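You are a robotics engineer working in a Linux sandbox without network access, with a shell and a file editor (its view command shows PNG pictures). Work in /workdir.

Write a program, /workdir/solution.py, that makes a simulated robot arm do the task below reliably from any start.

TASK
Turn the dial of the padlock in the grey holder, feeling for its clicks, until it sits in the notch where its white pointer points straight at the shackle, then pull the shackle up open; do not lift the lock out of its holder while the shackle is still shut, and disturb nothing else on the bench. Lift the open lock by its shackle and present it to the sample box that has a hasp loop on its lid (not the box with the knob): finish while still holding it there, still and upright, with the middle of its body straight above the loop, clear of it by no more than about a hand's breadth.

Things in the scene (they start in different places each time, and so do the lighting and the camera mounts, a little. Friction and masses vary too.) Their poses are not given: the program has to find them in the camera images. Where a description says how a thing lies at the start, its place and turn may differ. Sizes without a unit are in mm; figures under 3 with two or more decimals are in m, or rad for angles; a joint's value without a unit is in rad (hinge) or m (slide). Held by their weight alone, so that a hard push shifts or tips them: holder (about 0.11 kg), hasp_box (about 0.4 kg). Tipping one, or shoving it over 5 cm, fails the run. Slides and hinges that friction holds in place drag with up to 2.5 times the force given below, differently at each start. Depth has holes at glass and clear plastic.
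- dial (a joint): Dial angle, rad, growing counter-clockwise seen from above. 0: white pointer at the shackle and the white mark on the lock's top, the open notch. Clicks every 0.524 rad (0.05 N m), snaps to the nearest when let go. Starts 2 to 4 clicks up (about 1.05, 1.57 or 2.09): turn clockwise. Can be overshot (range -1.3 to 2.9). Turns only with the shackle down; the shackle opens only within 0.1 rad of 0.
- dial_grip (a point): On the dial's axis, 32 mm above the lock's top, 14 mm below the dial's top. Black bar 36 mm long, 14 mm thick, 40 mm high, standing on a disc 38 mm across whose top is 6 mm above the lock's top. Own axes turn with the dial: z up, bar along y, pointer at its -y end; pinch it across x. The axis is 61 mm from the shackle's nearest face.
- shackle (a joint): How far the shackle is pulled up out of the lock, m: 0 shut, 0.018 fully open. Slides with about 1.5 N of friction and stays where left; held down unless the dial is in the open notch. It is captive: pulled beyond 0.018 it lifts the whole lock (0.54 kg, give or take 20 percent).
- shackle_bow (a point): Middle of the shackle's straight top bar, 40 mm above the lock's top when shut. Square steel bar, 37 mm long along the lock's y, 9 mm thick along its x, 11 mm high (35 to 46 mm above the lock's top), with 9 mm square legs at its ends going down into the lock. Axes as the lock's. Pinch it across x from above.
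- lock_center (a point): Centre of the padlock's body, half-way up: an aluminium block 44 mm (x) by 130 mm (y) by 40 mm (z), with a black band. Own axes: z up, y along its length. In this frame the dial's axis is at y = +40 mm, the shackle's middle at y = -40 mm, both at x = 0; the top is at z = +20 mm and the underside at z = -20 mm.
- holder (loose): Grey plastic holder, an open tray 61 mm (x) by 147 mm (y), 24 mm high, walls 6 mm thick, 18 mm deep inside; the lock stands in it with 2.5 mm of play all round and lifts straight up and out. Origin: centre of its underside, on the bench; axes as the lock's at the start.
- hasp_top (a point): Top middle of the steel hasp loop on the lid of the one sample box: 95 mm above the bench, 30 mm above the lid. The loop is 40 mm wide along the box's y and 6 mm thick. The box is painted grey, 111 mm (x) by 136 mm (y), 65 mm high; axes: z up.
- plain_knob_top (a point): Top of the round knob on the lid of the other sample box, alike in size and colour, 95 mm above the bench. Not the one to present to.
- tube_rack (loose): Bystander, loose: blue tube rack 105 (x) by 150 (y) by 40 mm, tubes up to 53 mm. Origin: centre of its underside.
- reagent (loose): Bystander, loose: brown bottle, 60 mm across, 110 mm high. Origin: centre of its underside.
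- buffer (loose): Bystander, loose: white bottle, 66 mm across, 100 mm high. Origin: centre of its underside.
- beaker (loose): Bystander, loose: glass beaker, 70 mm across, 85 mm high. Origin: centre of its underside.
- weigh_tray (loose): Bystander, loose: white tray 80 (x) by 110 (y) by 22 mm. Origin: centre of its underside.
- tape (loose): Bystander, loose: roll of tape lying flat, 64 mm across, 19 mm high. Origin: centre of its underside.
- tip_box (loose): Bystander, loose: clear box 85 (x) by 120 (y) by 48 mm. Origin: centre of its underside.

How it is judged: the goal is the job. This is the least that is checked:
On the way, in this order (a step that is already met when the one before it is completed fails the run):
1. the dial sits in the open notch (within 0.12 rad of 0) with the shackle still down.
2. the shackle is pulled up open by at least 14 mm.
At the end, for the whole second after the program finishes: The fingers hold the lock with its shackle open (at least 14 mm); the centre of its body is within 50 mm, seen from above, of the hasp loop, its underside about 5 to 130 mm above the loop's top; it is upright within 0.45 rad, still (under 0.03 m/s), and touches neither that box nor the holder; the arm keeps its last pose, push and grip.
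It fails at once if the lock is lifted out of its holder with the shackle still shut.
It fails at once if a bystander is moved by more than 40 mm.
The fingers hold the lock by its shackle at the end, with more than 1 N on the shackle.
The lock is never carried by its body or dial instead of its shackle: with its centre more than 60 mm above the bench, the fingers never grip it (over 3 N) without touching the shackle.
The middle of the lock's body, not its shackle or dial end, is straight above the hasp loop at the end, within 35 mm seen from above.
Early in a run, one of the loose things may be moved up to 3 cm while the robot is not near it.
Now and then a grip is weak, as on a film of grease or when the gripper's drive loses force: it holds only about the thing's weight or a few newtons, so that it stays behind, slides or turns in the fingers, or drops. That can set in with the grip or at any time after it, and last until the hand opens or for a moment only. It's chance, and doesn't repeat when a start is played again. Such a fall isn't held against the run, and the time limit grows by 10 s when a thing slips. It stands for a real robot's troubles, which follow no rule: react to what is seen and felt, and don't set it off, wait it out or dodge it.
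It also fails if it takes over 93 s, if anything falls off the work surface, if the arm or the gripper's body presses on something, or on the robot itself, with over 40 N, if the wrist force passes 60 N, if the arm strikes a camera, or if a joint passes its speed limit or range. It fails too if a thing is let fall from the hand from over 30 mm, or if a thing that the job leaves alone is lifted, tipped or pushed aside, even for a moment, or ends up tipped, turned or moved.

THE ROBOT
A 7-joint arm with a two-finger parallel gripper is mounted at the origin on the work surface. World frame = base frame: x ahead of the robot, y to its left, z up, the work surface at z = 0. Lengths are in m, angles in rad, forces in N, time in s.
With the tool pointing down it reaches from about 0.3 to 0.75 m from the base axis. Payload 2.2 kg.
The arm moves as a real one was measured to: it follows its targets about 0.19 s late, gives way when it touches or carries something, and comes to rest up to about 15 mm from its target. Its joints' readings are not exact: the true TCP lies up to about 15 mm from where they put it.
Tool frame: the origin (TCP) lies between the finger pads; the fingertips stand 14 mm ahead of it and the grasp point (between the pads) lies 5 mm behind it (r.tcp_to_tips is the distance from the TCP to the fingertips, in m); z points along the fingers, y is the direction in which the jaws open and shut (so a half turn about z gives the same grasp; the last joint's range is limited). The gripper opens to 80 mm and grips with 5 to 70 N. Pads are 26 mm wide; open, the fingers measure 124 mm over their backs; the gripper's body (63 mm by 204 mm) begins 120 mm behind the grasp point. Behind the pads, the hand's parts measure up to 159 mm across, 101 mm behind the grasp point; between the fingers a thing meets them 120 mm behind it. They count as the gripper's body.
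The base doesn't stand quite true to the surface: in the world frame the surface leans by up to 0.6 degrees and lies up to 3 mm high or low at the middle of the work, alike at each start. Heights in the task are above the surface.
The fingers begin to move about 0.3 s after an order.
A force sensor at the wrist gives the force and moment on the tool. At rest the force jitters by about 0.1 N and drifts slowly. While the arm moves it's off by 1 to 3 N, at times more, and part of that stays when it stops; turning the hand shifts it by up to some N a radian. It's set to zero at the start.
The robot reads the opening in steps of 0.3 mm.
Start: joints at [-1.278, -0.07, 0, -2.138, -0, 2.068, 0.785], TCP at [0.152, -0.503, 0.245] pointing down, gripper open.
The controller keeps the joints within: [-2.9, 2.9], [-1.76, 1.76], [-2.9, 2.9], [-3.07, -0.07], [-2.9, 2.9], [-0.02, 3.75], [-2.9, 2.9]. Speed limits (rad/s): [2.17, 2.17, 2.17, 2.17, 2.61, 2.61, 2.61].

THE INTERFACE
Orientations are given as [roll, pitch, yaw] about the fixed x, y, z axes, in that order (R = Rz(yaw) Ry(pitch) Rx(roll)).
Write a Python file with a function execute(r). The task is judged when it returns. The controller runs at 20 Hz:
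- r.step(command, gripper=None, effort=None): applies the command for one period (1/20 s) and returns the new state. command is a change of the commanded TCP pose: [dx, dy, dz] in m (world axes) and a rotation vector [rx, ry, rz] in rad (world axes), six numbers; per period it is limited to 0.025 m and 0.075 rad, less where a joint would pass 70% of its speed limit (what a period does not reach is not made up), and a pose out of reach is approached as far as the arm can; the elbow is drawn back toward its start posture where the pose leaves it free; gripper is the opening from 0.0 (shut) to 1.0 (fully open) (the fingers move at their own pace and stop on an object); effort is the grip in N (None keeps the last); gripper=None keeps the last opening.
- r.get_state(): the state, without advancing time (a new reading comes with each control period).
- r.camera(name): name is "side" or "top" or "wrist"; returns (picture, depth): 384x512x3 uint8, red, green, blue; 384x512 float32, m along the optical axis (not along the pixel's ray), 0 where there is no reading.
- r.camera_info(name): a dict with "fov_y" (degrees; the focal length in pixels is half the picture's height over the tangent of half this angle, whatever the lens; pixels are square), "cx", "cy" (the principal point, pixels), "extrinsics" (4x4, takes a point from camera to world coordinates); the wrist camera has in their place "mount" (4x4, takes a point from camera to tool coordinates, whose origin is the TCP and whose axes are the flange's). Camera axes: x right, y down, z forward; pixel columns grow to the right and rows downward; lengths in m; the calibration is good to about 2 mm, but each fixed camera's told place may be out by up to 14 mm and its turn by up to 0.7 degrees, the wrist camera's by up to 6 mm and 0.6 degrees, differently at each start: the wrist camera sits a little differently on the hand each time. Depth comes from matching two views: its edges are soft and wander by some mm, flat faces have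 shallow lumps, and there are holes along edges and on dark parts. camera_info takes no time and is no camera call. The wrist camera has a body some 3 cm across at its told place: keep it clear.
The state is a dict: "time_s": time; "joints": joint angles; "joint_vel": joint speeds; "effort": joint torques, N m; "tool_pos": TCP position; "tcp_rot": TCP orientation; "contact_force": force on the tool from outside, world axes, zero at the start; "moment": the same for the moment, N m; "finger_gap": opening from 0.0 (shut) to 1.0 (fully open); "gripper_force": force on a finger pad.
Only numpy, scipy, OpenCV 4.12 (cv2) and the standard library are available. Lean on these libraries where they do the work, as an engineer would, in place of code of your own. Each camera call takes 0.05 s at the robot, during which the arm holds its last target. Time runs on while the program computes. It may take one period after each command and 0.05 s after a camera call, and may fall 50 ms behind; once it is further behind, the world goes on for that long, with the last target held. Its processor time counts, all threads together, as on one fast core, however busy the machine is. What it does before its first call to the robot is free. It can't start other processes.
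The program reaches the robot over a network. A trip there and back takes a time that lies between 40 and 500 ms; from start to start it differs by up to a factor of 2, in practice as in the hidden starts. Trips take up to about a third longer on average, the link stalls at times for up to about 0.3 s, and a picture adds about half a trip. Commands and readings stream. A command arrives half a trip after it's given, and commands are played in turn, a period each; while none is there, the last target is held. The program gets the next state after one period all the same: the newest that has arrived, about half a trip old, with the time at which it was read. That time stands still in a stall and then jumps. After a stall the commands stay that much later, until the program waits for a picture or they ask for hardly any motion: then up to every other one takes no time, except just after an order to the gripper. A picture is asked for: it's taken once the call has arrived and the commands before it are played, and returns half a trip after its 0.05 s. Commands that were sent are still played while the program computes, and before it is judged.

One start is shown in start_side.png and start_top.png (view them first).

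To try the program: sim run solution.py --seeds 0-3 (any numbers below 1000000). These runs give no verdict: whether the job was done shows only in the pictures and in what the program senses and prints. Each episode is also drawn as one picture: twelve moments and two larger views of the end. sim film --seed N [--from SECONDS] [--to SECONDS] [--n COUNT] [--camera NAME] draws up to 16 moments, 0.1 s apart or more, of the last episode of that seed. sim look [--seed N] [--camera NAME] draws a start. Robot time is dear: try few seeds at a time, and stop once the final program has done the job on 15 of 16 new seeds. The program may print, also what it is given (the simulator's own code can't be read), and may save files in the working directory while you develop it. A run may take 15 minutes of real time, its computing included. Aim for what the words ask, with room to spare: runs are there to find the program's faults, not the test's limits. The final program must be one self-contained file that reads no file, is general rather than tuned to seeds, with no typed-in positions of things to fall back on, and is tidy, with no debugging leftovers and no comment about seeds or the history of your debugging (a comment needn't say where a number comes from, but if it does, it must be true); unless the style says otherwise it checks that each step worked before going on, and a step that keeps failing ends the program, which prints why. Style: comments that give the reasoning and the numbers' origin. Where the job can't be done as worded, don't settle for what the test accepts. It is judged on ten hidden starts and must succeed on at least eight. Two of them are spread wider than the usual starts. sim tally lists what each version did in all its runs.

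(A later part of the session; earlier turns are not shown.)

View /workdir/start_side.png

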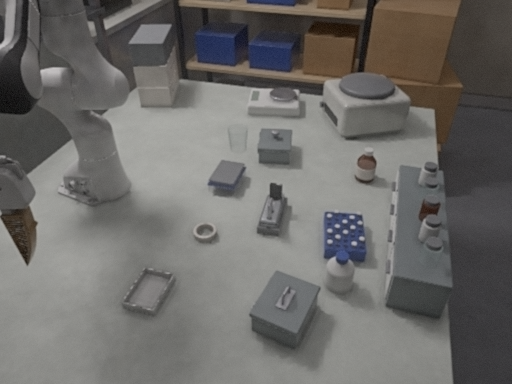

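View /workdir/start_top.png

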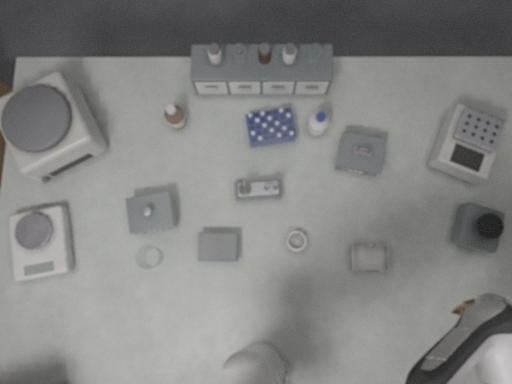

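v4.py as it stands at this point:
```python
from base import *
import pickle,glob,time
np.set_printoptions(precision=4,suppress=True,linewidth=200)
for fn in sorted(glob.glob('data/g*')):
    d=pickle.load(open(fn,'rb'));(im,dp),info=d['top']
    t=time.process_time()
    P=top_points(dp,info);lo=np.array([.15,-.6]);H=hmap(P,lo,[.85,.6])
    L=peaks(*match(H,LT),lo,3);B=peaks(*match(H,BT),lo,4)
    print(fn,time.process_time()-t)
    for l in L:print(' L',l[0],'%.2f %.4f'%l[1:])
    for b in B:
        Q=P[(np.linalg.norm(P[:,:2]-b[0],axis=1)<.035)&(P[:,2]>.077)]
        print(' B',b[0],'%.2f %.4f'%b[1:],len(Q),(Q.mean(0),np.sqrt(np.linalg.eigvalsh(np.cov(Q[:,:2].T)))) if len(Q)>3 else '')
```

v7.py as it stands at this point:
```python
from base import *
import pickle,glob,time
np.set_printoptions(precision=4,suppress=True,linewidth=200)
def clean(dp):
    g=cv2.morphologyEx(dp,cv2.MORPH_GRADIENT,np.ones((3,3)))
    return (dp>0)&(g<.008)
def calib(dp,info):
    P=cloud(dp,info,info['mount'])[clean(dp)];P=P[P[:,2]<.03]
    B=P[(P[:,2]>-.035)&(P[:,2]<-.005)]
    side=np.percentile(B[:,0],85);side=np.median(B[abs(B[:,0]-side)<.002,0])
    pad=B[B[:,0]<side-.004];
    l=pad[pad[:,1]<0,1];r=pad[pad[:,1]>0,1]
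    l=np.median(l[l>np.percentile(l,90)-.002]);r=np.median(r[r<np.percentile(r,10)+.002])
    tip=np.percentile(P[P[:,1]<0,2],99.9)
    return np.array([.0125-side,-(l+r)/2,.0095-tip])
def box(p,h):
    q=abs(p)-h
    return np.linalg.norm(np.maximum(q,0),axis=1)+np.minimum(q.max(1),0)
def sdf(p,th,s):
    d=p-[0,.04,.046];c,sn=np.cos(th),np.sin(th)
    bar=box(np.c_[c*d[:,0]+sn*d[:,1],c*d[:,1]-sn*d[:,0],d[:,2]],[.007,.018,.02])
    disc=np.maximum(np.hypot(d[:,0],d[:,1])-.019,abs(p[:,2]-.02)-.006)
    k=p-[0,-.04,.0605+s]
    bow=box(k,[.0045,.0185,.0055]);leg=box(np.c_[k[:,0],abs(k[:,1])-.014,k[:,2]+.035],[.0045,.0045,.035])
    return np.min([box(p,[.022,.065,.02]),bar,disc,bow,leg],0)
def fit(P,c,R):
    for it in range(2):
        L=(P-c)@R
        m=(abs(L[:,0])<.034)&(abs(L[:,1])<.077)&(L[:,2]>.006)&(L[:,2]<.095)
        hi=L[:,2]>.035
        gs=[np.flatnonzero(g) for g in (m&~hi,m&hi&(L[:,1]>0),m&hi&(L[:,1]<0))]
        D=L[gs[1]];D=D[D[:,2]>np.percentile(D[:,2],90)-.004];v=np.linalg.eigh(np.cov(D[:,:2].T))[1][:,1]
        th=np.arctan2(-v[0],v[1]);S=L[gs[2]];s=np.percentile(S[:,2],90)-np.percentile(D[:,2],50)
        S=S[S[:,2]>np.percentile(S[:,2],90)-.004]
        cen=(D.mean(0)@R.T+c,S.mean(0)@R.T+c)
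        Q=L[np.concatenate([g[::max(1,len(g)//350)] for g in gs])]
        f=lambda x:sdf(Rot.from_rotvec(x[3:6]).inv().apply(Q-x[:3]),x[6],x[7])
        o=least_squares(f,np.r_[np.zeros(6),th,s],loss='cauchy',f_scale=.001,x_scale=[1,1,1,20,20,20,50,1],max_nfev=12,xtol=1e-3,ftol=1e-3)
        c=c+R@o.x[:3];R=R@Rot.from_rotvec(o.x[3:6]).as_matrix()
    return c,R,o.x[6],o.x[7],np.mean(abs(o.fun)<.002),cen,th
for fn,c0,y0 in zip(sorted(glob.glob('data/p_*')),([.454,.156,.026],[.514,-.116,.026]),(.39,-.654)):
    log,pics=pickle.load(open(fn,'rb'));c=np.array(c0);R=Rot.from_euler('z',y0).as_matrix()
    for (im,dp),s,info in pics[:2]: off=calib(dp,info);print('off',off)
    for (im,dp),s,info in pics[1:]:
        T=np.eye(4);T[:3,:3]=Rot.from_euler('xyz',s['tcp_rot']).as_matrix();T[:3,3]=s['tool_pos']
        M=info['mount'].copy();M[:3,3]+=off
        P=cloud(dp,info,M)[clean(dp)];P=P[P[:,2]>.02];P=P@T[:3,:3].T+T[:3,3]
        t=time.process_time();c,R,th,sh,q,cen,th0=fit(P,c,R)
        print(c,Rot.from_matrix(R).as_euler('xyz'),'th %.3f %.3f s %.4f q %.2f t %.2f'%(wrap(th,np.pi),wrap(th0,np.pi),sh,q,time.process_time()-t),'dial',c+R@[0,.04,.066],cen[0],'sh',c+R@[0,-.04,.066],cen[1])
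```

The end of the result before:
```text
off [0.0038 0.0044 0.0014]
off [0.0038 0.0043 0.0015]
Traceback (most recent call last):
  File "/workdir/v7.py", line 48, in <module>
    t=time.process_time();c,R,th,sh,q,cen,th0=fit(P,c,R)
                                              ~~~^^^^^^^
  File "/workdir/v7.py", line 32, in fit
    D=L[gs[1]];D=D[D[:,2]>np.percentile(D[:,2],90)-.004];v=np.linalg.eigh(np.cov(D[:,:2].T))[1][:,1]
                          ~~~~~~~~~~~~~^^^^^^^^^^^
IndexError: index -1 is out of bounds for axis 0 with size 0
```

```bash
cd /workdir; sed -i 's/^        D=L\[gs\[1\]\]/        print("   ",it,[len(g) for g in gs],c,np.median(L[gs[0],2]))\n&/' v7.py; OMP_NUM_THREADS=1 python3 v7.py 2>&1 | head -12
```

```text
off [0.0038 0.0044 0.0014]
off [0.0038 0.0043 0.0015]
    0 [4792, 737, 326] [0.454 0.156 0.026] 0.024877030645292987
    1 [1185, 0, 0] [0.4662 0.1541 0.0741] 0.02086461190695616
Traceback (most recent call last):
  File "/workdir/v7.py", line 49, in <module>
    t=time.process_time();c,R,th,sh,q,cen,th0=fit(P,c,R)
                                              ~~~^^^^^^^
  File "/workdir/v7.py", line 33, in fit
    D=L[gs[1]];D=D[D[:,2]>np.percentile(D[:,2],90)-.004];v=np.linalg.eigh(np.cov(D[:,:2].T))[1][:,1]
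                          ~~~~~~~~~~~~~^^^^^^^^^^^
```

```bash
cd /workdir; python3 - <<'E'
s=open('v7.py').read()
s=s.replace('        print("   ",it,[len(g) for g in gs],c,np.median(L[gs[0],2]))\n','')
s=s.replace("        Q=L[np.conc","""        if it==0:
            a,b=cen;c=(a+b)/2;c[2]=a[2]-.066;R=Rot.from_euler('z',np.arctan2(-(a-b)[0],(a-b)[1])).as_matrix();continue
        Q=L[np.conc""")
s=s.replace("x[6],x[7])","th+x[6],s+x[7])").replace("np.r_[np.zeros(6),th,s]","np.zeros(8)").replace("x_scale=[1,1,1,20,20,20,50,1]","x_scale=np.array([1,1,1,20,20,20,50,1])*.002").replace("o.x[6],o.x[7]","th+o.x[6],s+o.x[7]")
open('v7.py','w').write(s)
E
OMP_NUM_THREADS=1 python3 v7.py 2>&1 | head -22
```

```text
off [0.0038 0.0044 0.0014]
off [0.0038 0.0043 0.0015]
[0.4707 0.1267 0.0307] [-0.0262 -0.0049  0.3866] th -1.546 -1.558 s -0.0001 q 1.00 t 0.06 dial [0.4547 0.1652 0.0956] [0.4572 0.1647 0.0955] sh [0.4849 0.0912 0.0977] [0.4864 0.0922 0.0973]
[0.4724 0.1307 0.031 ] [-0.0232 -0.0079  0.3895] th -1.410 1.567 s -0.0003 q 0.99 t 0.07 dial [0.4562 0.1689 0.096 ] [0.4583 0.1697 0.0958] sh [0.4865 0.095  0.0979] [0.4875 0.0971 0.0972]
[0.4741 0.1316 0.031 ] [-0.0208 -0.0089  0.3883] th 1.570 -1.566 s -0.0002 q 0.99 t 0.05 dial [0.4579 0.1697 0.0961] [0.4568 0.1678 0.0958] sh [0.4881 0.0956 0.0978] [0.4838 0.1017 0.0972]
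[0.4689 0.1281 0.0294] [-0.0271 -0.0081  0.4002] th 1.483 -1.555 s 0.0000 q 1.00 t 0.06 dial [0.4521 0.1664 0.0943] [0.4542 0.1679 0.0942] sh [0.4832 0.0927 0.0965] [0.4837 0.0958 0.0962]
off [ 0.0046 -0.0015  0.0023]
off [ 0.0046 -0.0015  0.0029]
[ 0.5097 -0.1285  0.0309] [-0.0134 -0.0254 -0.668 ] th 1.548 -1.542 s -0.0001 q 0.99 t 0.05 dial [ 0.5337 -0.0954  0.0963] [ 0.5348 -0.0979  0.0962] sh [ 0.4841 -0.1581  0.0974] [ 0.4858 -0.159   0.0969]
[ 0.5112 -0.1272  0.031 ] [-0.0095 -0.023  -0.6751] th 1.416 1.554 s -0.0001 q 1.00 t 0.05 dial [ 0.5354 -0.0945  0.0966] [ 0.537  -0.0959  0.0965] sh [ 0.4854 -0.157   0.0973] [ 0.4877 -0.157   0.0969]
[ 0.511  -0.127   0.0314] [-0.0121 -0.041  -0.6668] th 1.568 1.568 s 0.0000 q 1.00 t 0.04 dial [ 0.5342 -0.0933  0.0968] [ 0.5354 -0.096   0.0967] sh [ 0.4846 -0.1561  0.0978] [ 0.4858 -0.1575  0.0978]
[ 0.5072 -0.1259  0.03  ] [-0.0231 -0.0195 -0.663 ] th -1.465 -1.558 s -0.0002 q 1.00 t 0.04 dial [ 0.5317 -0.0924  0.0951] [ 0.5331 -0.0933  0.0951] sh [ 0.4825 -0.1554  0.0969] [ 0.4848 -0.1547  0.0964]
```

```bash
cd /workdir; cat > v8.py <<'E'
exec(open('v7.py').read().split('for fn,c0')[0])
rows=[]
for fn,c0,y0 in zip(sorted(glob.glob('data/p_*')),([.471,.129,.03],[.51,-.127,.03]),(.39,-.667)):
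    log,pics=pickle.load(open(fn,'rb'));c=np.array(c0);R=Rot.from_euler('z',y0).as_matrix()
    (im,dp),s,info=pics[0]; off=calib(dp,info);row=[];row2=[]
    for (im,dp),s,info in pics[1:]:
        T=np.eye(4);T[:3,:3]=Rot.from_euler('xyz',s['tcp_rot']).as_matrix();T[:3,3]=s['tool_pos']
        M=info['mount'].copy();M[:3,3]+=off
        P=cloud(dp,info,M)[dp>0];P=P[P[:,2]>.02];P=P@T[:3,:3].T+T[:3,3]
        L=(P-c)@R;C=np.linalg.inv(T@M);f=192/np.tan(np.radians(info['fov_y'])/2)
        for y,rw in((.04,row),(-.04,row2)):
            D=L[(np.hypot(L[:,0],L[:,1]-y)<.028)&(L[:,2]>.05)]
            top=np.percentile(D[:,2],70);D=D[D[:,2]>top-.006]
            v=np.linalg.eigh(np.cov(D[:,:2].T))[1];U=D[:,:2]@v;lo,hi=np.percentile(U,[2,98],axis=0);mid=v@((lo+hi)/2)
            print((hi-lo)*1000,(mid-D[:,:2].mean(0))*1000)
            g=np.arange(-200,200)*.00015;X,Y=np.meshgrid(g,g)
            W=np.stack([X+mid[0],Y+mid[1],X*0+top],-1)@R.T+c;K=W@C[:3,:3].T+C[:3,3]
            I=cv2.remap(im,(K[...,0]/K[...,2]*f+info['cx']).astype('f4'),(K[...,1]/K[...,2]*f+info['cy']).astype('f4'),cv2.INTER_CUBIC)
            I=cv2.convertScaleAbs(I,alpha=1.6)
            h=[.007,.018] if y>0 else [.0045,.0185]
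            cv2.polylines(I,[(np.array([[1,1],[1,-1],[-1,-1],[-1,1]])*h@v.T/.00015+200).astype('i4')],True,(0,0,255));cv2.circle(I,(200,200),2,(0,255,0))
            rw.append(I)
    rows+=[np.hstack(row),np.hstack(row2)]
cv2.imwrite('m.png',np.vstack(rows))
E
python3 v8.py
```

View /workdir/m.png

```text
[12.8251 32.387 ] [-0.4437  0.1941]
[13.8461 34.428 ] [-2.4744 -0.4996]
[16.9445 33.5453] [-0.4738 -2.0911]
[ 8.1564 33.7336] [-0.6344 -0.3249]
[13.0932 32.8994] [0.0729 0.5744]
[ 7.5381 20.404 ] [0.2968 0.111 ]
[12.41  32.777] [-0.1078 -0.2665]
[ 7.8265 33.9923] [-0.1989 -0.8638]
[22.5735 34.2083] [-0.1722  3.845 ]
[21.9976 32.9935] [-6.4157 -0.4959]
[12.5382 33.0442] [-0.723   0.1114]
[ 8.3081 33.5427] [-0.6961 -0.0513]
[13.2558 32.6807] [-0.2585  0.7082]
[ 7.5226 33.8411] [0.0949 0.4424]
[12.6304 32.4886] [-0.118  -0.0157]
[ 7.9457 34.2612] [-0.2925 -0.467 ]
```

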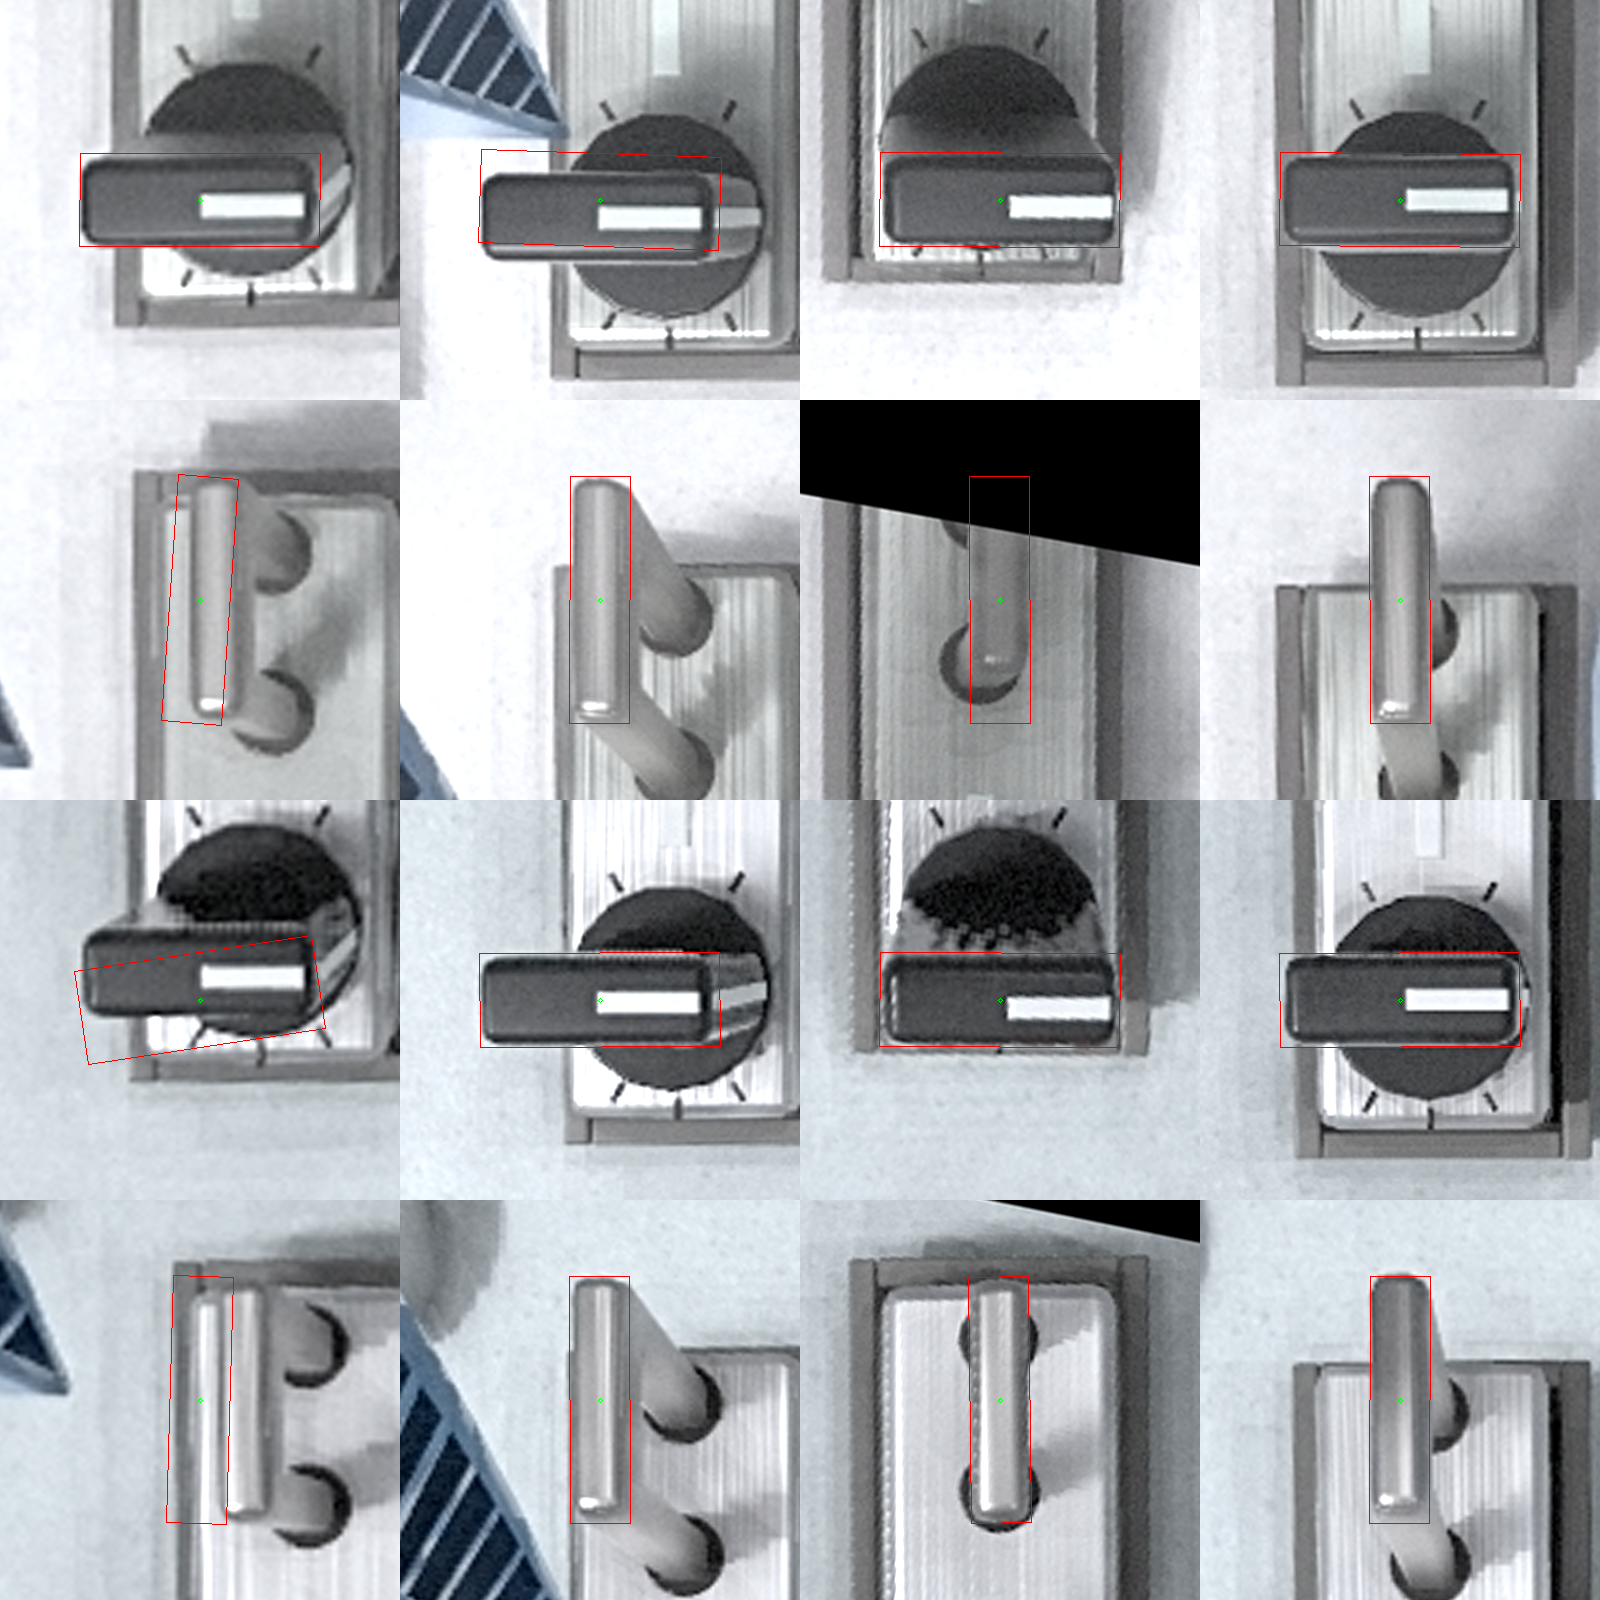

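```bash
cd /workdir; cat > solution.py <<'E'
"""Unlock the padlock and present it, by its shackle, above the box with the hasp loop.

The overhead camera gives the rough layout.  Everything that needs millimetres is measured
with the wrist camera close to the thing, so that the errors of the joint readings cancel.
Lengths are in m, angles in rad; sizes come from the task sheet unless a comment says otherwise.
"""
from collections import deque
from dataclasses import dataclass

import cv2
import numpy as np
from scipy.spatial.transform import Rotation

DT = 0.05
FULL_GAP = 0.080
UP = np.array([0.0, 0.0, 1.0])

# The lock, in its own frame (origin at the body's centre, y from the shackle to the dial).
HALF_BODY = np.array([0.022, 0.065, 0.020])
PART_Y = 0.040            # dial at +y, shackle at -y
PART_HEIGHT = 0.046       # top of the dial, and of the shut shackle, above the body's top
TOP_Z = HALF_BODY[2] + PART_HEIGHT
HOLDER_FLOOR = 0.006      # 24 mm high, 18 mm deep
CLICK = np.pi / 6
STROKE = 0.018
POINTER_OFFSET = 0.0083   # dial's axis to the middle of the white stripe, measured in pictures
LID_Z, HASP_Z = 0.065, 0.095

# How the hand works.  Heights of the TCP are relative to the top of the part it is after.
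HOVER = 0.032             # fingertips, 14 mm ahead of the TCP, pass 18 mm above the part
DIAL_DEPTH = 0.014        # 28 mm of pad on the bar, tips 12 mm clear of the disc
SHACKLE_DEPTH = 0.020     # pads cover the bar and both legs: a wide patch against twisting
WORK_GAP = 0.050          # 18 mm to spare on each side, yet narrow enough to miss neighbours
DIAL_GRIP = 25.0
SHACKLE_GRIP = 70.0       # the most there is: the lock hangs 40 mm off-centre, about 0.2 N m
CLEARANCE = 0.060         # underside above the loop; also 45 mm above the tallest bystander


class Failure(Exception):
    """A step cannot be completed; the program ends."""


class NotSeen(Failure):
    """A picture does not show what it should."""


class Slip(Failure):
    """The lock has slid, turned or fallen in the fingers."""


def wrap(angle, period=2 * np.pi):
    return (angle + period / 2) % period - period / 2


def heading(angle):
    return np.array([np.cos(angle), np.sin(angle), 0.0])


def azimuth(vector):
    return np.arctan2(vector[1], vector[0])


def transform(matrix, points):
    return points @ matrix[:3, :3].T + matrix[:3, 3]


# ---------------------------------------------------------------- finding things in a height map

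CELL = 0.004


def back_project(depth, info, matrix):
    rows, cols = depth.shape
    focal = rows / 2 / np.tan(np.radians(info["fov_y"]) / 2)
    u, v = np.meshgrid((np.arange(cols) - info["cx"]) / focal,
                       (np.arange(rows) - info["cy"]) / focal)
    return transform(matrix, np.dstack([u * depth, v * depth, depth]))


def make_templates(shape, count, period):
    """(yaw, heights, weights) of a shape at evenly spaced yaws."""
    x, y = np.meshgrid(*[np.arange(-23, 24) * CELL] * 2, indexing="ij")
    templates = []
    for yaw in np.arange(count) * period / count:
        c, s = np.cos(yaw), np.sin(yaw)
        height, weight = shape(c * x + s * y, c * y - s * x)
        templates.append((yaw, height.astype(np.float32), weight.astype(np.float32)))
    return templates


def lock_shape(x, y):
    """The lock in any state.  The holder's rim and the bar's sweep carry no weight."""
    def inside(half_x, half_y, centre_y=0.0):
        return (abs(x) < half_x) & (abs(y - centre_y) < half_y)

    body = inside(*HALF_BODY[:2])
    radius = np.hypot(x, y - PART_Y)
    height = np.where(body, 0.044, 0.0)
    height[inside(0.005, 0.0185, -PART_Y) | (radius < 0.008)] = 0.086
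    bench = inside(0.042, 0.085) & ~inside(0.032, 0.075)
    return height, (body & ((radius < 0.008) | (radius > 0.020))) | bench


def box_shape(x, y):
    """A sample box, without its soft edges and whatever stands on the lid."""
    outside = np.maximum(abs(x) - 0.0555, abs(y) - 0.068)
    weight = (abs(outside) > 0.005) & (outside < 0.018) & (np.hypot(x, y) > 0.022)
    return np.where(outside < 0, LID_Z, 0.0), weight


LOCK_TEMPLATES = make_templates(lock_shape, 36, 2 * np.pi)
BOX_TEMPLATES = make_templates(box_shape, 12, np.pi)


class HeightMap:
    """Points (z above the bench) on a grid; cells without a reading are unknown."""

    def __init__(self, points, low, high):
        self.points, self.low = points, np.asarray(low)
        size = np.ceil((np.asarray(high) - low) / CELL).astype(int)
        cells = np.round((points[:, :2] - low) / CELL).astype(int)
        keep = ((cells >= 0) & (cells < size)).all(axis=1)
        grid = np.full(size, -1.0, np.float32)
        # Cut off at the shut lock's height, so that an open shackle looks the same.
        np.maximum.at(grid, tuple(cells[keep].T), np.clip(points[keep, 2], 0, 0.09).astype("f4"))
        self.known = (grid >= 0).astype(np.float32)
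        self.height = grid * self.known

    def matches(self, templates, count, worst):
        """Up to `count` separate (xy, yaw), best first, with an rms misfit under `worst`."""
        def correlate(image, kernel):
            return cv2.filter2D(image, -1, kernel, borderType=cv2.BORDER_CONSTANT)

        costs = []
        for _, height, weight in templates:
            seen = correlate(self.known, weight)
            misfit = (correlate(self.height ** 2, weight)
                      - 2 * correlate(self.height, height * weight)
                      + correlate(self.known, height ** 2 * weight))
            costs.append(np.where(seen > 0.55 * weight.sum(), misfit / np.maximum(seen, 1), 1))
        cost, best = np.min(costs, axis=0), np.argmin(costs, axis=0)
        found = []
        while len(found) < count and cost.min() < worst ** 2:
            i, j = np.unravel_index(cost.argmin(), cost.shape)
            found.append((self.low + CELL * np.array([i, j]), templates[best[i, j]][0]))
            cv2.circle(cost, (int(j), int(i)), int(0.08 / CELL), 1, -1)
        return found

    def find_lock(self):
        """Rough (xy, yaw) of the upright lock.  It misfits by about 10 mm, clutter by 19."""
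        for xy, yaw in self.matches(LOCK_TEMPLATES, 1, 0.017):
            return xy, wrap(yaw)
        raise NotSeen("no upright lock in sight")

    def find_hasp(self):
        """Position of the loop: a 40 by 6 mm ridge on a lid, where the knob is round."""
        candidates = []
        raised = self.points[abs(self.points[:, 2] - HASP_Z) < 0.018, :2]
        for xy, _ in self.matches(BOX_TEMPLATES, 3, 0.022):
            bump = raised[np.linalg.norm(raised - xy, axis=1) < 0.035]
            if len(bump) >= 10:
                width, length = np.sqrt(np.linalg.eigvalsh(np.cov(bump.T)) + 1e-9)
                candidates.append((length / width, *bump.mean(axis=0)))
        # Length over width comes out at 3 to 5 for the loop and 1 to 1.2 for the knob.
        if not candidates or max(candidates)[0] < 2.0:
            raise NotSeen("no box with a hasp loop in sight")
        return np.array(max(candidates)[1:])

    def free_spot(self, near):
        """The nearest bare place within easy reach.  Holes may be glass, so they are not bare."""
        holes = cv2.morphologyEx(1 - self.known, cv2.MORPH_OPEN, np.ones((3, 3)))
        taken = (holes > 0) | (cv2.medianBlur(self.height, 3) > 0.007)
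        room = cv2.distanceTransform((~taken).astype(np.uint8), cv2.DIST_L2, 5) * CELL
        xy = np.dstack(np.indices(room.shape)) * CELL + self.low
        reach = np.linalg.norm(xy, axis=2)
        # Half the lock's diagonal (69 mm), 30 mm for a moved thing, 15 mm for map error.
        cost = np.linalg.norm(xy - near, axis=2) + 20 * np.maximum(0.114 - room, 0)
        cost[(reach < 0.36) | (reach > 0.68) | (xy[..., 0] < 0.25)] = np.inf
        return xy[np.unravel_index(cost.argmin(), cost.shape)]


def fit_plane(points, start, tolerances):
    """Coefficients of z = a x + b y + c, refitted to the points within shrinking tolerances."""
    design = np.c_[points[:, :2], np.ones(len(points))]
    plane = np.array([0.0, 0.0, start])
    for tolerance in tolerances:
        close = abs(design @ plane - points[:, 2]) < tolerance
        if close.sum() < 50:
            raise NotSeen("no flat face where one was expected")
        plane = np.linalg.lstsq(design[close], points[close, 2], rcond=None)[0]
    return plane


def overhead_map(robot):
    """The arm's reach as the top camera sees it, levelled on the bench."""
    depth, info = robot.camera("top")[1], robot.camera_info("top")
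    points = back_project(depth, info, info["extrinsics"])[depth > 0]
    low, high = np.array([0.15, -0.62]), np.array([0.85, 0.62])
    points = points[((points[:, :2] > low) & (points[:, :2] < high)).all(axis=1)]
    plane = fit_plane(points[::7], np.median(points[:, 2]), (0.02, 0.01, 0.005, 0.004))
    points[:, 2] -= points[:, :2] @ plane[:2] + plane[2]
    return HeightMap(points, low, high)


# ---------------------------------------------------------------- the wrist camera

@dataclass
class View:
    """What the wrist camera sees besides the fingers: points in two frames, and their shade."""
    tool: np.ndarray
    world: np.ndarray
    shade: np.ndarray
    tool_to_world: np.ndarray


def solid_pixels(depth):
    """Pixels away from depth steps, across which readings float in mid-air."""
    return (depth > 0) & (cv2.morphologyEx(depth, cv2.MORPH_GRADIENT, np.ones((3, 3))) < 0.008)


def calibrate_mount(robot):
    """The camera's told mount, shifted so that the open fingers appear where they really are."""
    depth, info = robot.camera("wrist")[1], robot.camera_info("wrist")
    points = back_project(depth, info, info["mount"])[solid_pixels(depth)]
    fingers = points[points[:, 2] < 0.03]
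    band = fingers[abs(fingers[:, 2] + 0.02) < 0.015]
    if min((band[:, 1] < 0).sum(), (band[:, 1] > 0).sum()) < 300:
        raise NotSeen("the wrist camera does not show the fingers")
    # x: the flanks that face the camera lie half a pad's width from the TCP.
    flank = np.median(band[abs(band[:, 0] - np.percentile(band[:, 0], 85)) < 0.002, 0])
    # y: the two pads lie evenly about it.
    across = band[band[:, 0] < flank - 0.004, 1]
    pads = [np.median(side[side < np.percentile(side, 10) + 0.002])
            for side in (-across[across < 0], across[across > 0])]
    # z: the tips, less the last 4.5 mm or so, which the edge filter takes away.
    tip = np.percentile(fingers[fingers[:, 1] < 0, 2], 99.9) + 0.0045
    shift = np.array([0.0128 - flank, (pads[0] - pads[1]) / 2, robot.tcp_to_tips - tip])
    if abs(shift).max() > 0.012:
        raise NotSeen("the fingers are not where the camera's mount says")
    mount = np.array(info["mount"], float)
    mount[:3, 3] += shift
    return mount


def top_face(points, near, radius=0.028):
    """Mask and centre of the highest small face around `near`."""
    around = ((np.linalg.norm(points[:, :2] - near[:2], axis=1) < radius)
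              & (points[:, 2] > near[2] - 0.022) & (points[:, 2] < near[2] + 0.030))
    if around.sum() < 60:
        raise NotSeen("the dial or the shackle is not where it was expected")
    level = np.percentile(points[around, 2], 75)
    face = around & (abs(points[:, 2] - level) < 0.006)
    # The middle of the outline, unlike the centroid, is not drawn toward the camera.
    axes = np.linalg.eigh(np.cov(points[face, :2].T))[1]
    middle = axes @ np.percentile(points[face, :2] @ axes, [2, 98], axis=0).mean(axis=0)
    return face, np.r_[middle, level]


def read_dial(points, shade, near):
    """Top centre of the dial and the azimuth of its white pointer."""
    face, centre = top_face(points, near)
    flat, shade = points[face, :2] - centre[:2], shade[face]
    across, along = (flat @ np.linalg.eigh(np.cov(flat.T))[1]).T
    inner = (abs(across) < 0.0045) & (abs(along) < 0.0175)   # the rounded edges may glint
    if inner.sum() < 60:
        raise NotSeen("the dial's bar is hidden")
    dark, bright = np.percentile(shade[inner], [40, 95])
    stripe = flat[inner & (shade > (dark + bright) / 2)]
    if bright - dark < 15 or len(stripe) < 15:
        raise NotSeen("the dial's pointer does not stand out")
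    pointer = np.linalg.eigh(np.cov(stripe.T))[1][:, 1]
    pointer *= np.sign(pointer @ stripe.mean(axis=0))
    # The stripe's edges are sharper than the depth's, so it gives the better centre.
    correction = stripe.mean(axis=0) - POINTER_OFFSET * pointer
    if np.linalg.norm(correction) > 0.004:
        raise NotSeen("the pointer does not fit the dial's bar")
    return centre + np.r_[correction, 0.0], azimuth(pointer)


@dataclass
class Lock:
    """The lock at rest: top centres of dial and shackle, and the pointer's azimuth."""
    dial: np.ndarray
    shackle: np.ndarray
    pointer: float

    @classmethod
    def guess(cls, xy, yaw, underside):
        top = np.r_[xy, underside + HALF_BODY[2] + TOP_Z]
        half = PART_Y * heading(yaw + np.pi / 2)
        return cls(top + half, top - half, 0.0)

    @property
    def centre(self):
        return np.r_[(self.dial + self.shackle)[:2] / 2, self.dial[2] - TOP_Z]

    @property
    def axis(self):
        """Azimuth from the shackle to the dial."""
        return azimuth(self.dial - self.shackle)

    @property
    def dial_angle(self):
        """Taken into the dial's range, -1.3 to 2.9."""
        return wrap(self.pointer - self.axis - np.pi - 0.8) + 0.8

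    @property
    def clicks(self):
        return round(self.dial_angle / CLICK)


def read_lock(view, guess):
    dial, pointer = read_dial(view.world, view.shade, guess.dial)
    shackle = top_face(view.world, guess.shackle)[1]
    if abs(np.linalg.norm((dial - shackle)[:2]) - 2 * PART_Y) > 0.008:
        raise NotSeen("dial and shackle are not as far apart as on the lock")
    return Lock(dial, shackle, pointer)


@dataclass
class Hold:
    """The lock as it sits in the fingers."""
    centre: np.ndarray    # of the body, world frame
    axis: np.ndarray      # from the shackle toward the dial, world frame
    turn: float           # about the jaws' axis; positive with the dial end hanging down
    drop: float           # how far ahead of the TCP the open shackle's top would be


def read_hold(view):
    """Pinched by the shackle, dial toward the camera, the lock keeps to the tool's x-z plane."""
    x, y, z = view.tool.T
    within = (x > -0.02) & (x < 0.115) & (z > -0.04) & (z < 0.13)
    # Beside the dial's bar only the body's top shows, as a line; a Hough search finds it.
    side = view.tool[within & (abs(y) > 0.010) & (abs(y) < 0.019) & (x < 0.09)][::3]
    if len(side) < 100:
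        raise NotSeen("the lock is not under the fingers")
    votes = []
    for turn in np.arange(-0.3, 1.3, 0.015):
        counts, edges = np.histogram(side @ [np.sin(turn), 0, -np.cos(turn)], 200, (-0.15, 0.05))
        counts = counts[:-1] + counts[1:]
        votes.append((counts.max(), turn, edges[counts.argmax() + 1]))
    _, turn, level = max(votes)
    along = np.array([np.cos(turn), 0, np.sin(turn)])
    normal = np.array([np.sin(turn), 0, -np.cos(turn)])
    # The dial's top, 46 mm above that face, fixes the lock along its length.
    bar = view.tool[within & (abs(y) < 0.012) & (view.tool @ along > 0.04)
                    & (abs(view.tool @ normal - level - PART_HEIGHT) < 0.005)]
    if len(bar) < 150:
        raise NotSeen("the lock is not under the fingers")
    ends = np.percentile(bar @ along, [2, 98])
    centre = (ends.mean() - PART_Y) * along + (level - HALF_BODY[2]) * normal
    bow = centre - PART_Y * along + (TOP_Z + STROKE) * normal
    return Hold(transform(view.tool_to_world, centre), view.tool_to_world[:3, :3] @ along,
                turn, bow[2])


def shackle_top_in_hand(view):
    """Tool z of the pinched shackle's top, of which the camera sees the near end."""
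    x, y, z = view.tool.T
    top = z[(abs(y) < 0.004) & (x > 0) & (x < 0.017) & (z > -0.045) & (z < 0.02)]
    if len(top) < 20:
        raise NotSeen("the shackle is not between the fingers")
    return np.percentile(top, 30)


# ---------------------------------------------------------------- the arm

def orientation(pose):
    """A pose is (x, y, z, lean about x, lean about y, yaw) of the downward-pointing tool."""
    return (Rotation.from_rotvec([pose[3], pose[4], 0])
            * Rotation.from_euler("xyz", [np.pi, 0, pose[5]]))


def pose_at(position, yaw):
    return np.r_[position, 0.0, 0.0, yaw]


class Arm:
    """Smooth moves, with an integrator against the arm's friction and sag."""

    # Readings trail commands by about 0.4 s (0.19 s and a trip); 1.5/s is still well damped.
    GAIN = 1.5
    TRIM_LIMIT = np.array([0.035, 0.035, 0.06, 0.15, 0.15, 0.15])

    def __init__(self, robot):
        self.robot = robot
        self.state = robot.get_state()
        self.mount = calibrate_mount(robot)
        self.target = np.r_[np.zeros(5), self.state["tcp_rot"][2]]
        self.target = self.pose
        self.command = self.target.copy()
        self.trim = np.zeros(6)
        self.recent = deque([self.target] * 12, maxlen=12)
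        self.opening, self.effort = 1.0, DIAL_GRIP

    @property
    def pose(self):
        rotation = Rotation.from_euler("xyz", self.state["tcp_rot"])
        pointing = rotation.apply(UP)
        lean = np.cross(-UP, pointing)
        lean /= np.sinc(np.arccos(min(-pointing[2], 1.0)) / np.pi)
        yaw = azimuth((Rotation.from_rotvec(-lean) * rotation).apply([1, 0, 0]))
        return np.r_[self.state["tool_pos"], lean[:2], self.target[5] + wrap(yaw - self.target[5])]

    @property
    def gap(self):
        return self.state["finger_gap"] * FULL_GAP

    @property
    def time(self):
        return self.state["time_s"]

    def tick(self, integrate=True):
        goal = self.target + self.trim
        shift = goal[:3] - self.command[:3]
        spin = (orientation(goal) * orientation(self.command).inv()).as_rotvec()
        self.command = goal
        before = self.time
        self.state = self.robot.step(np.r_[shift, spin], self.opening, self.effort)
        self.recent.append(self.target)
        if integrate and self.time > before:   # a stalled link repeats its reading
            # Mere lag is no error: only what lies outside the last 0.6 s of targets counts.
            pose = self.pose
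            error = np.clip(pose, np.min(self.recent, 0), np.max(self.recent, 0)) - pose
            self.trim = np.clip(self.trim + self.GAIN * DT * error,
                                -self.TRIM_LIMIT, self.TRIM_LIMIT)

    def move(self, goal, speed=0.3, spin=1.25, watch=None):
        """A straight, eased move; `watch` runs each period and may raise."""
        start = self.target
        change = goal - start
        distance = np.linalg.norm(change[:3])
        # The easing peaks at 1.5 times the mean speed; the root caps acceleration at 0.5 m/s2.
        duration = max(1.5 * distance / speed, 1.5 * np.linalg.norm(change[3:]) / spin,
                       np.sqrt(6 * distance / 0.5), 0.2)
        for t in np.linspace(0, 1, int(duration / DT) + 2)[1:]:
            self.target = start + change * t * t * (3 - 2 * t)
            self.tick()
            if watch:
                watch()

    def settle(self, tolerance=0.004, patience=2.0, watch=None):
        """Wait until the arm has stopped, within `tolerance` of its target if it can."""
        track = deque(maxlen=4)
        for _ in range(int(patience / DT)):
            before = self.time
            self.tick()
            if watch:
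                watch()
            if self.time == before:
                continue
            # An angle counts as the motion it causes 50 mm from the TCP.
            track.append((self.pose - self.target) * [1, 1, 1, 0.05, 0.05, 0.05])
            if (len(track) == track.maxlen and np.ptp(track, axis=0).max() < 0.0008
                    and abs(track[-1]).max() < tolerance):
                return

    def fingers(self, gap, effort):
        """Open or shut, and wait until the fingers have started (0.3 s and a trip) and stopped."""
        self.opening, self.effort = gap / FULL_GAP, effort
        start, gaps = self.time, deque(maxlen=4)
        while self.time < start + 3.0:
            before = self.time
            self.tick(integrate=False)
            if self.time > before:
                gaps.append(self.gap)
            arrived = abs(self.gap - gap) < 0.002 or self.state["gripper_force"] > 1.0
            if self.time > start + 0.6 and arrived and np.ptp(gaps) < 0.0005:
                return

    def look(self):
        picture, depth = self.robot.camera("wrist")
        self.state = self.robot.get_state()
        tool = back_project(depth, self.robot.camera_info("wrist"), self.mount)
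        hand = (tool[..., 2] < -0.045) | ((tool[..., 2] < 0.02) & (abs(tool[..., 0]) < 0.016)
                                          & (abs(tool[..., 1]) > self.gap / 2 - 0.001))
        keep = solid_pixels(depth) & ~hand
        matrix = np.eye(4)
        matrix[:3, :3] = Rotation.from_euler("xyz", self.state["tcp_rot"]).as_matrix()
        matrix[:3, 3] = self.state["tool_pos"]
        shade = cv2.cvtColor(picture, cv2.COLOR_RGB2GRAY)[keep].astype(float)
        return View(tool[keep], transform(matrix, tool[keep]), shade, matrix)

    def reachable_yaw(self, yaw, position, period=2 * np.pi, then_turn=0.0):
        """The nearest equivalent yaw that leaves the last joint room for a following turn."""
        # Pointing down, joint 7 = 0.785 + azimuth - yaw; it stops at 2.9, so allow 2.7.
        options = yaw + period * np.arange(-4, 5)
        joint = np.pi / 4 + azimuth(position) - options
        excess = np.maximum(np.maximum(abs(joint), abs(joint - then_turn)) - 2.7, 0)
        return options[np.argmin(abs(options - self.target[5]) + 1000 * excess)]


# ---------------------------------------------------------------- the job

def retry(action, tries=3):
    """Depth noise differs from picture to picture, so a failed reading is worth repeating."""
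    for _ in range(tries - 1):
        try:
            return action()
        except NotSeen:
            pass
    return action()


class Job:
    def __init__(self, robot):
        self.robot = robot
        self.arm = retry(lambda: Arm(robot))
        self.bench_z = 0.0               # the bench's height according to the arm
        self.map_shift = np.zeros(2)     # from the overhead map to the arm's frame
        self.map = self.hasp = self.lock = self.grasp = None

    def say(self, text):
        print(f"[{self.arm.time:5.1f} s] {text}")

    def survey(self):
        self.map = overhead_map(self.robot)
        self.hasp = self.map.find_hasp()
        return self.map.find_lock()

    def local_map(self, view, xy, half):
        """Height map of a wrist view, without whatever hangs from the hand."""
        points = view.world - self.bench_z * UP
        return HeightMap(points[points[:, 2] < 0.125], xy - half, xy + half)

    def locate_lock(self, xy, yaw):
        """Look from high enough to take in the lock even if it is some cm from `xy`."""
        def read():
            view = self.arm.look()
            self.bench_z = np.percentile(view.world[:, 2], 25)
            found = self.local_map(view, xy, 0.18).find_lock()
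            return read_lock(view, Lock.guess(*found, self.bench_z + HOLDER_FLOOR))

        above = np.r_[xy, 0.20]
        self.arm.move(pose_at(above, self.arm.reachable_yaw(yaw, above, np.pi)), speed=0.35)
        self.arm.settle(0.02)
        self.lock = retry(read)

    def descend_on(self, locate, depth, yaw):
        """Lower the open fingers around a part, steering by its position from `locate`."""
        arm = self.arm
        for _ in range(3):
            goal = locate() - depth * UP
            miss = goal - arm.pose[:3]
            # The lock has 2.5 mm of play in its holder, so this much disturbs nothing.
            if np.linalg.norm(miss[:2]) < 0.002 and abs(miss[2]) < 0.004:
                return
            if np.linalg.norm(miss[:2]) > 0.008:   # too far off to go down on a slant
                arm.move(pose_at(np.r_[goal[:2], arm.target[2]], yaw), speed=0.08)
                arm.settle()
            arm.move(pose_at(goal, yaw), speed=0.07)
            arm.settle(0.0012, 3.0)
        if np.linalg.norm(goal - arm.pose[:3]) > 0.005:
            raise Failure("the hand does not come to rest on the lock")

    def release(self):
        """Let go and rise until the fingertips are above dial and shackle."""
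        arm = self.arm
        arm.fingers(WORK_GAP, DIAL_GRIP)
        top = max(self.lock.dial[2], self.lock.shackle[2])
        arm.move(pose_at(np.r_[arm.target[:2], top + HOVER], arm.target[5]), speed=0.15)

    def turn_dial(self):
        """One grip of the dial, turning it toward the open notch."""
        arm, lock = self.arm, self.lock

        def locate():
            view = arm.look()
            lock.dial, lock.pointer = read_dial(view.world, view.shade, lock.dial)
            return lock.dial

        # More than four clicks in one grip could run the wrist into its stop.
        turn = -CLICK * min(lock.clicks, 4)
        self.say(f"dial at {lock.dial_angle:.2f} rad: {lock.clicks} clicks from the notch")
        yaw = arm.reachable_yaw(lock.axis + lock.clicks * CLICK, lock.dial, np.pi, turn)
        arm.opening = WORK_GAP / FULL_GAP
        arm.move(pose_at(lock.dial + HOVER * UP, yaw))
        arm.settle()
        self.descend_on(lambda: retry(locate), DIAL_DEPTH, yaw)
        arm.fingers(0.0, DIAL_GRIP)
        if abs(arm.gap - 0.014) < 0.004:
            arm.move(arm.target + pose_at(np.zeros(3), turn), spin=0.8)
            arm.settle(0.002, 1.0)
        else:
            self.say(f"the fingers stopped at {arm.gap * 1000:.0f} mm, not on the bar")
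        self.release()

    def hover_over_shackle(self):
        """With the camera on the dial's side, the whole lock stays in view, also when carried."""
        arm, lock = self.arm, self.lock
        arm.opening = WORK_GAP / FULL_GAP
        arm.move(pose_at(lock.shackle + HOVER * UP, arm.reachable_yaw(lock.axis, lock.shackle)))
        arm.settle()
        self.lock = retry(lambda: read_lock(arm.look(), lock))

    def unlock(self):
        """Ends above the shackle, having seen the pointer point at it."""
        for _ in range(4):
            if self.lock.clicks != 0:
                self.turn_dial()
            self.hover_over_shackle()
            if self.lock.clicks == 0:
                self.say(f"dial in the open notch ({self.lock.dial_angle:.2f} rad)")
                return
        raise Failure("the dial does not end up in the open notch")

    def feel_grip(self):
        if self.arm.gap < 0.004:   # the shackle is 9 mm thick
            raise Slip("the fingers are empty")

    def check_hold(self):
        hold = retry(lambda: read_hold(self.arm.look()))
        self.say(f"hold turn {hold.turn:.3f} drop {hold.drop:.4f} centre {hold.centre}")
        return hold

    def open_shackle(self):
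        arm = self.arm

        def locate():
            self.lock = read_lock(arm.look(), self.lock)
            return self.lock.shackle

        self.descend_on(lambda: retry(locate), SHACKLE_DEPTH,
                        arm.reachable_yaw(self.lock.axis, self.lock.shackle))
        arm.fingers(0.0, SHACKLE_GRIP)
        self.grasp = arm.target
        for pull in (0.0, 0.012, 0.030):
            arm.move(self.grasp + pose_at(pull * UP, 0), speed=0.03)
            arm.settle(0.003)
            view = arm.look()
            hold = read_hold(view)
            top = shackle_top_in_hand(view)
            self.say(f"pull {pull} top {top:.4f} open {STROKE + hold.drop - top:.4f} turn {hold.turn:.3f} rise {hold.centre - self.lock.centre}")

    def present(self):
        arm = self.arm
        hasp = self.hasp + self.map_shift
        height = self.bench_z + HASP_Z + CLEARANCE + HALF_BODY[2]
        hold = self.check_hold()
        arm.move(arm.target + pose_at((height - hold.centre[2]) * UP, 0), 0.15, watch=self.feel_grip)
        # With the dial end outward the hand stays 40 mm inside the box's radius.
        yaw = arm.reachable_yaw(azimuth(hasp), hasp)
        above = np.r_[hasp, arm.target[2]] - PART_Y * heading(yaw)
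        aside = heading(yaw + np.pi / 2)
        aside *= 0.10 * np.sign(aside @ (arm.target[:3] - above))
        arm.move(pose_at(above + aside, yaw), 0.25, 0.9, watch=self.feel_grip)
        arm.settle(0.01)
        hold = self.check_hold()
        seen = retry(lambda: self.local_map(arm.look(), hasp, 0.15).find_hasp())
        self.say(f"hasp {seen} {seen - hasp}")
        for _ in range(3):
            miss = np.r_[seen, height] - hold.centre
            if np.linalg.norm(miss) < 0.008:
                return
            arm.move(np.r_[arm.pose[:3] + miss, arm.target[3:]], 0.15, watch=self.feel_grip)
            arm.settle()
            hold = self.check_hold()

    def run(self):
        xy, yaw = retry(self.survey)
        self.locate_lock(xy, yaw)
        self.map_shift = self.lock.centre[:2] - xy
        self.say(f"lock {self.lock.centre} shift {self.map_shift} bench {self.bench_z}")
        self.unlock()
        self.open_shackle()
        self.present()


def execute(r):
    try:
        Job(r).run()
    except Failure as failure:
        print(f"Stopped: {failure}")
E
cat > harness.txt <<'E'

# ---- development harness: records everything the program senses
import pickle, time, sys
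np.set_printoptions(precision=4, suppress=True, linewidth=200)
_execute = execute
class Spy:
    def __init__(s, r): s.r=r; s.tcp_to_tips=r.tcp_to_tips; s.log=[]; s.pics=[]
    def step(s, c, g=None, e=None):
        arm=sys._getframe(1).f_locals['self']
        g2,e2=FAULT(s,arm,g,e)
        st=s.r.step(c,g2,e2); s.log.append((st,arm.target.copy(),arm.trim.copy(),arm.pose,g,e)); return st
    def get_state(s): return s.r.get_state()
    def camera_info(s,n): return s.r.camera_info(n)
    def camera(s,n):
        p=s.r.camera(n); s.pics.append((n,p,s.r.get_state(),s.r.camera_info(n))); return p
def FAULT(s,arm,g,e): return g,e
def execute(r):
    s=Spy(r)
    try: _execute(s)
    finally:
        tag='%d'%(time.time()*100%1e8)
        for n in ('top','side'): s.camera(n)
        pickle.dump((s.log,s.pics),open('/workdir/data/r_%s.pkl'%tag,'wb')); print('log',tag)
E
cat > go.sh <<'E'
cat solution.py harness.txt $2 > dev.py; sim run dev.py --seeds $1
E
cat > v4.py <<'E'
from solution import *
import pickle,glob,time
np.set_printoptions(precision=4,suppress=True,linewidth=200)
class F:
    tcp_to_tips=.014
    def __init__(s,d):s.d=d
    def camera(s,n):return s.d[n][0]
    def camera_info(s,n):return s.d[n][1]
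for fn in sorted(glob.glob('data/g*')):
    r=F(pickle.load(open(fn,'rb')));t=time.process_time()
    m=overhead_map(r);l=m.find_lock();h=m.find_hasp()
    print(l,h,m.free_spot(l[0]),m.free_spot(h),calibrate_mount(r)[:3,3]-r.camera_info('wrist')['mount'][:3,3],time.process_time()-t)
E
python3 v4.py
```

```text
(array([ 0.614, -0.052]), np.float64(-0.17453292519943275)) [ 0.5014 -0.3622] [0.578 0.132] [0.542 0.128] [ 0.0059 -0.0006 -0.0003] 1.0891790119999998
(array([0.454, 0.156]), np.float64(0.34906585039886595)) [0.414  0.4051] [ 0.37  -0.004] [0.25  0.488] [0.0041 0.0043 0.0014] 1.0846910909999998
(array([ 0.438, -0.124]), np.float64(0.0)) [ 0.6222 -0.2649] [0.538 0.036] [ 0.502 -0.428] [ 0.0012 -0.      0.0037] 1.0691814640000001
(array([ 0.518, -0.116]), np.float64(-0.698131700797731)) [ 0.5074 -0.3434] [0.526 0.072] [0.526 0.072] [ 0.0049 -0.0015  0.003 ] 1.0877384160000005
(array([0.498, 0.104]), np.float64(0.0)) [0.6293 0.2879] [ 0.538 -0.084] [0.482 0.416] [-0.0027 -0.0013 -0.0024] 1.4594553759999993
(array([0.57, 0.08]), np.float64(-0.5235987755982983)) [0.5341 0.3106] [0.402 0.008] [0.426 0.484] [ 0.0002  0.0001 -0.0029] 1.0767723270000005
```

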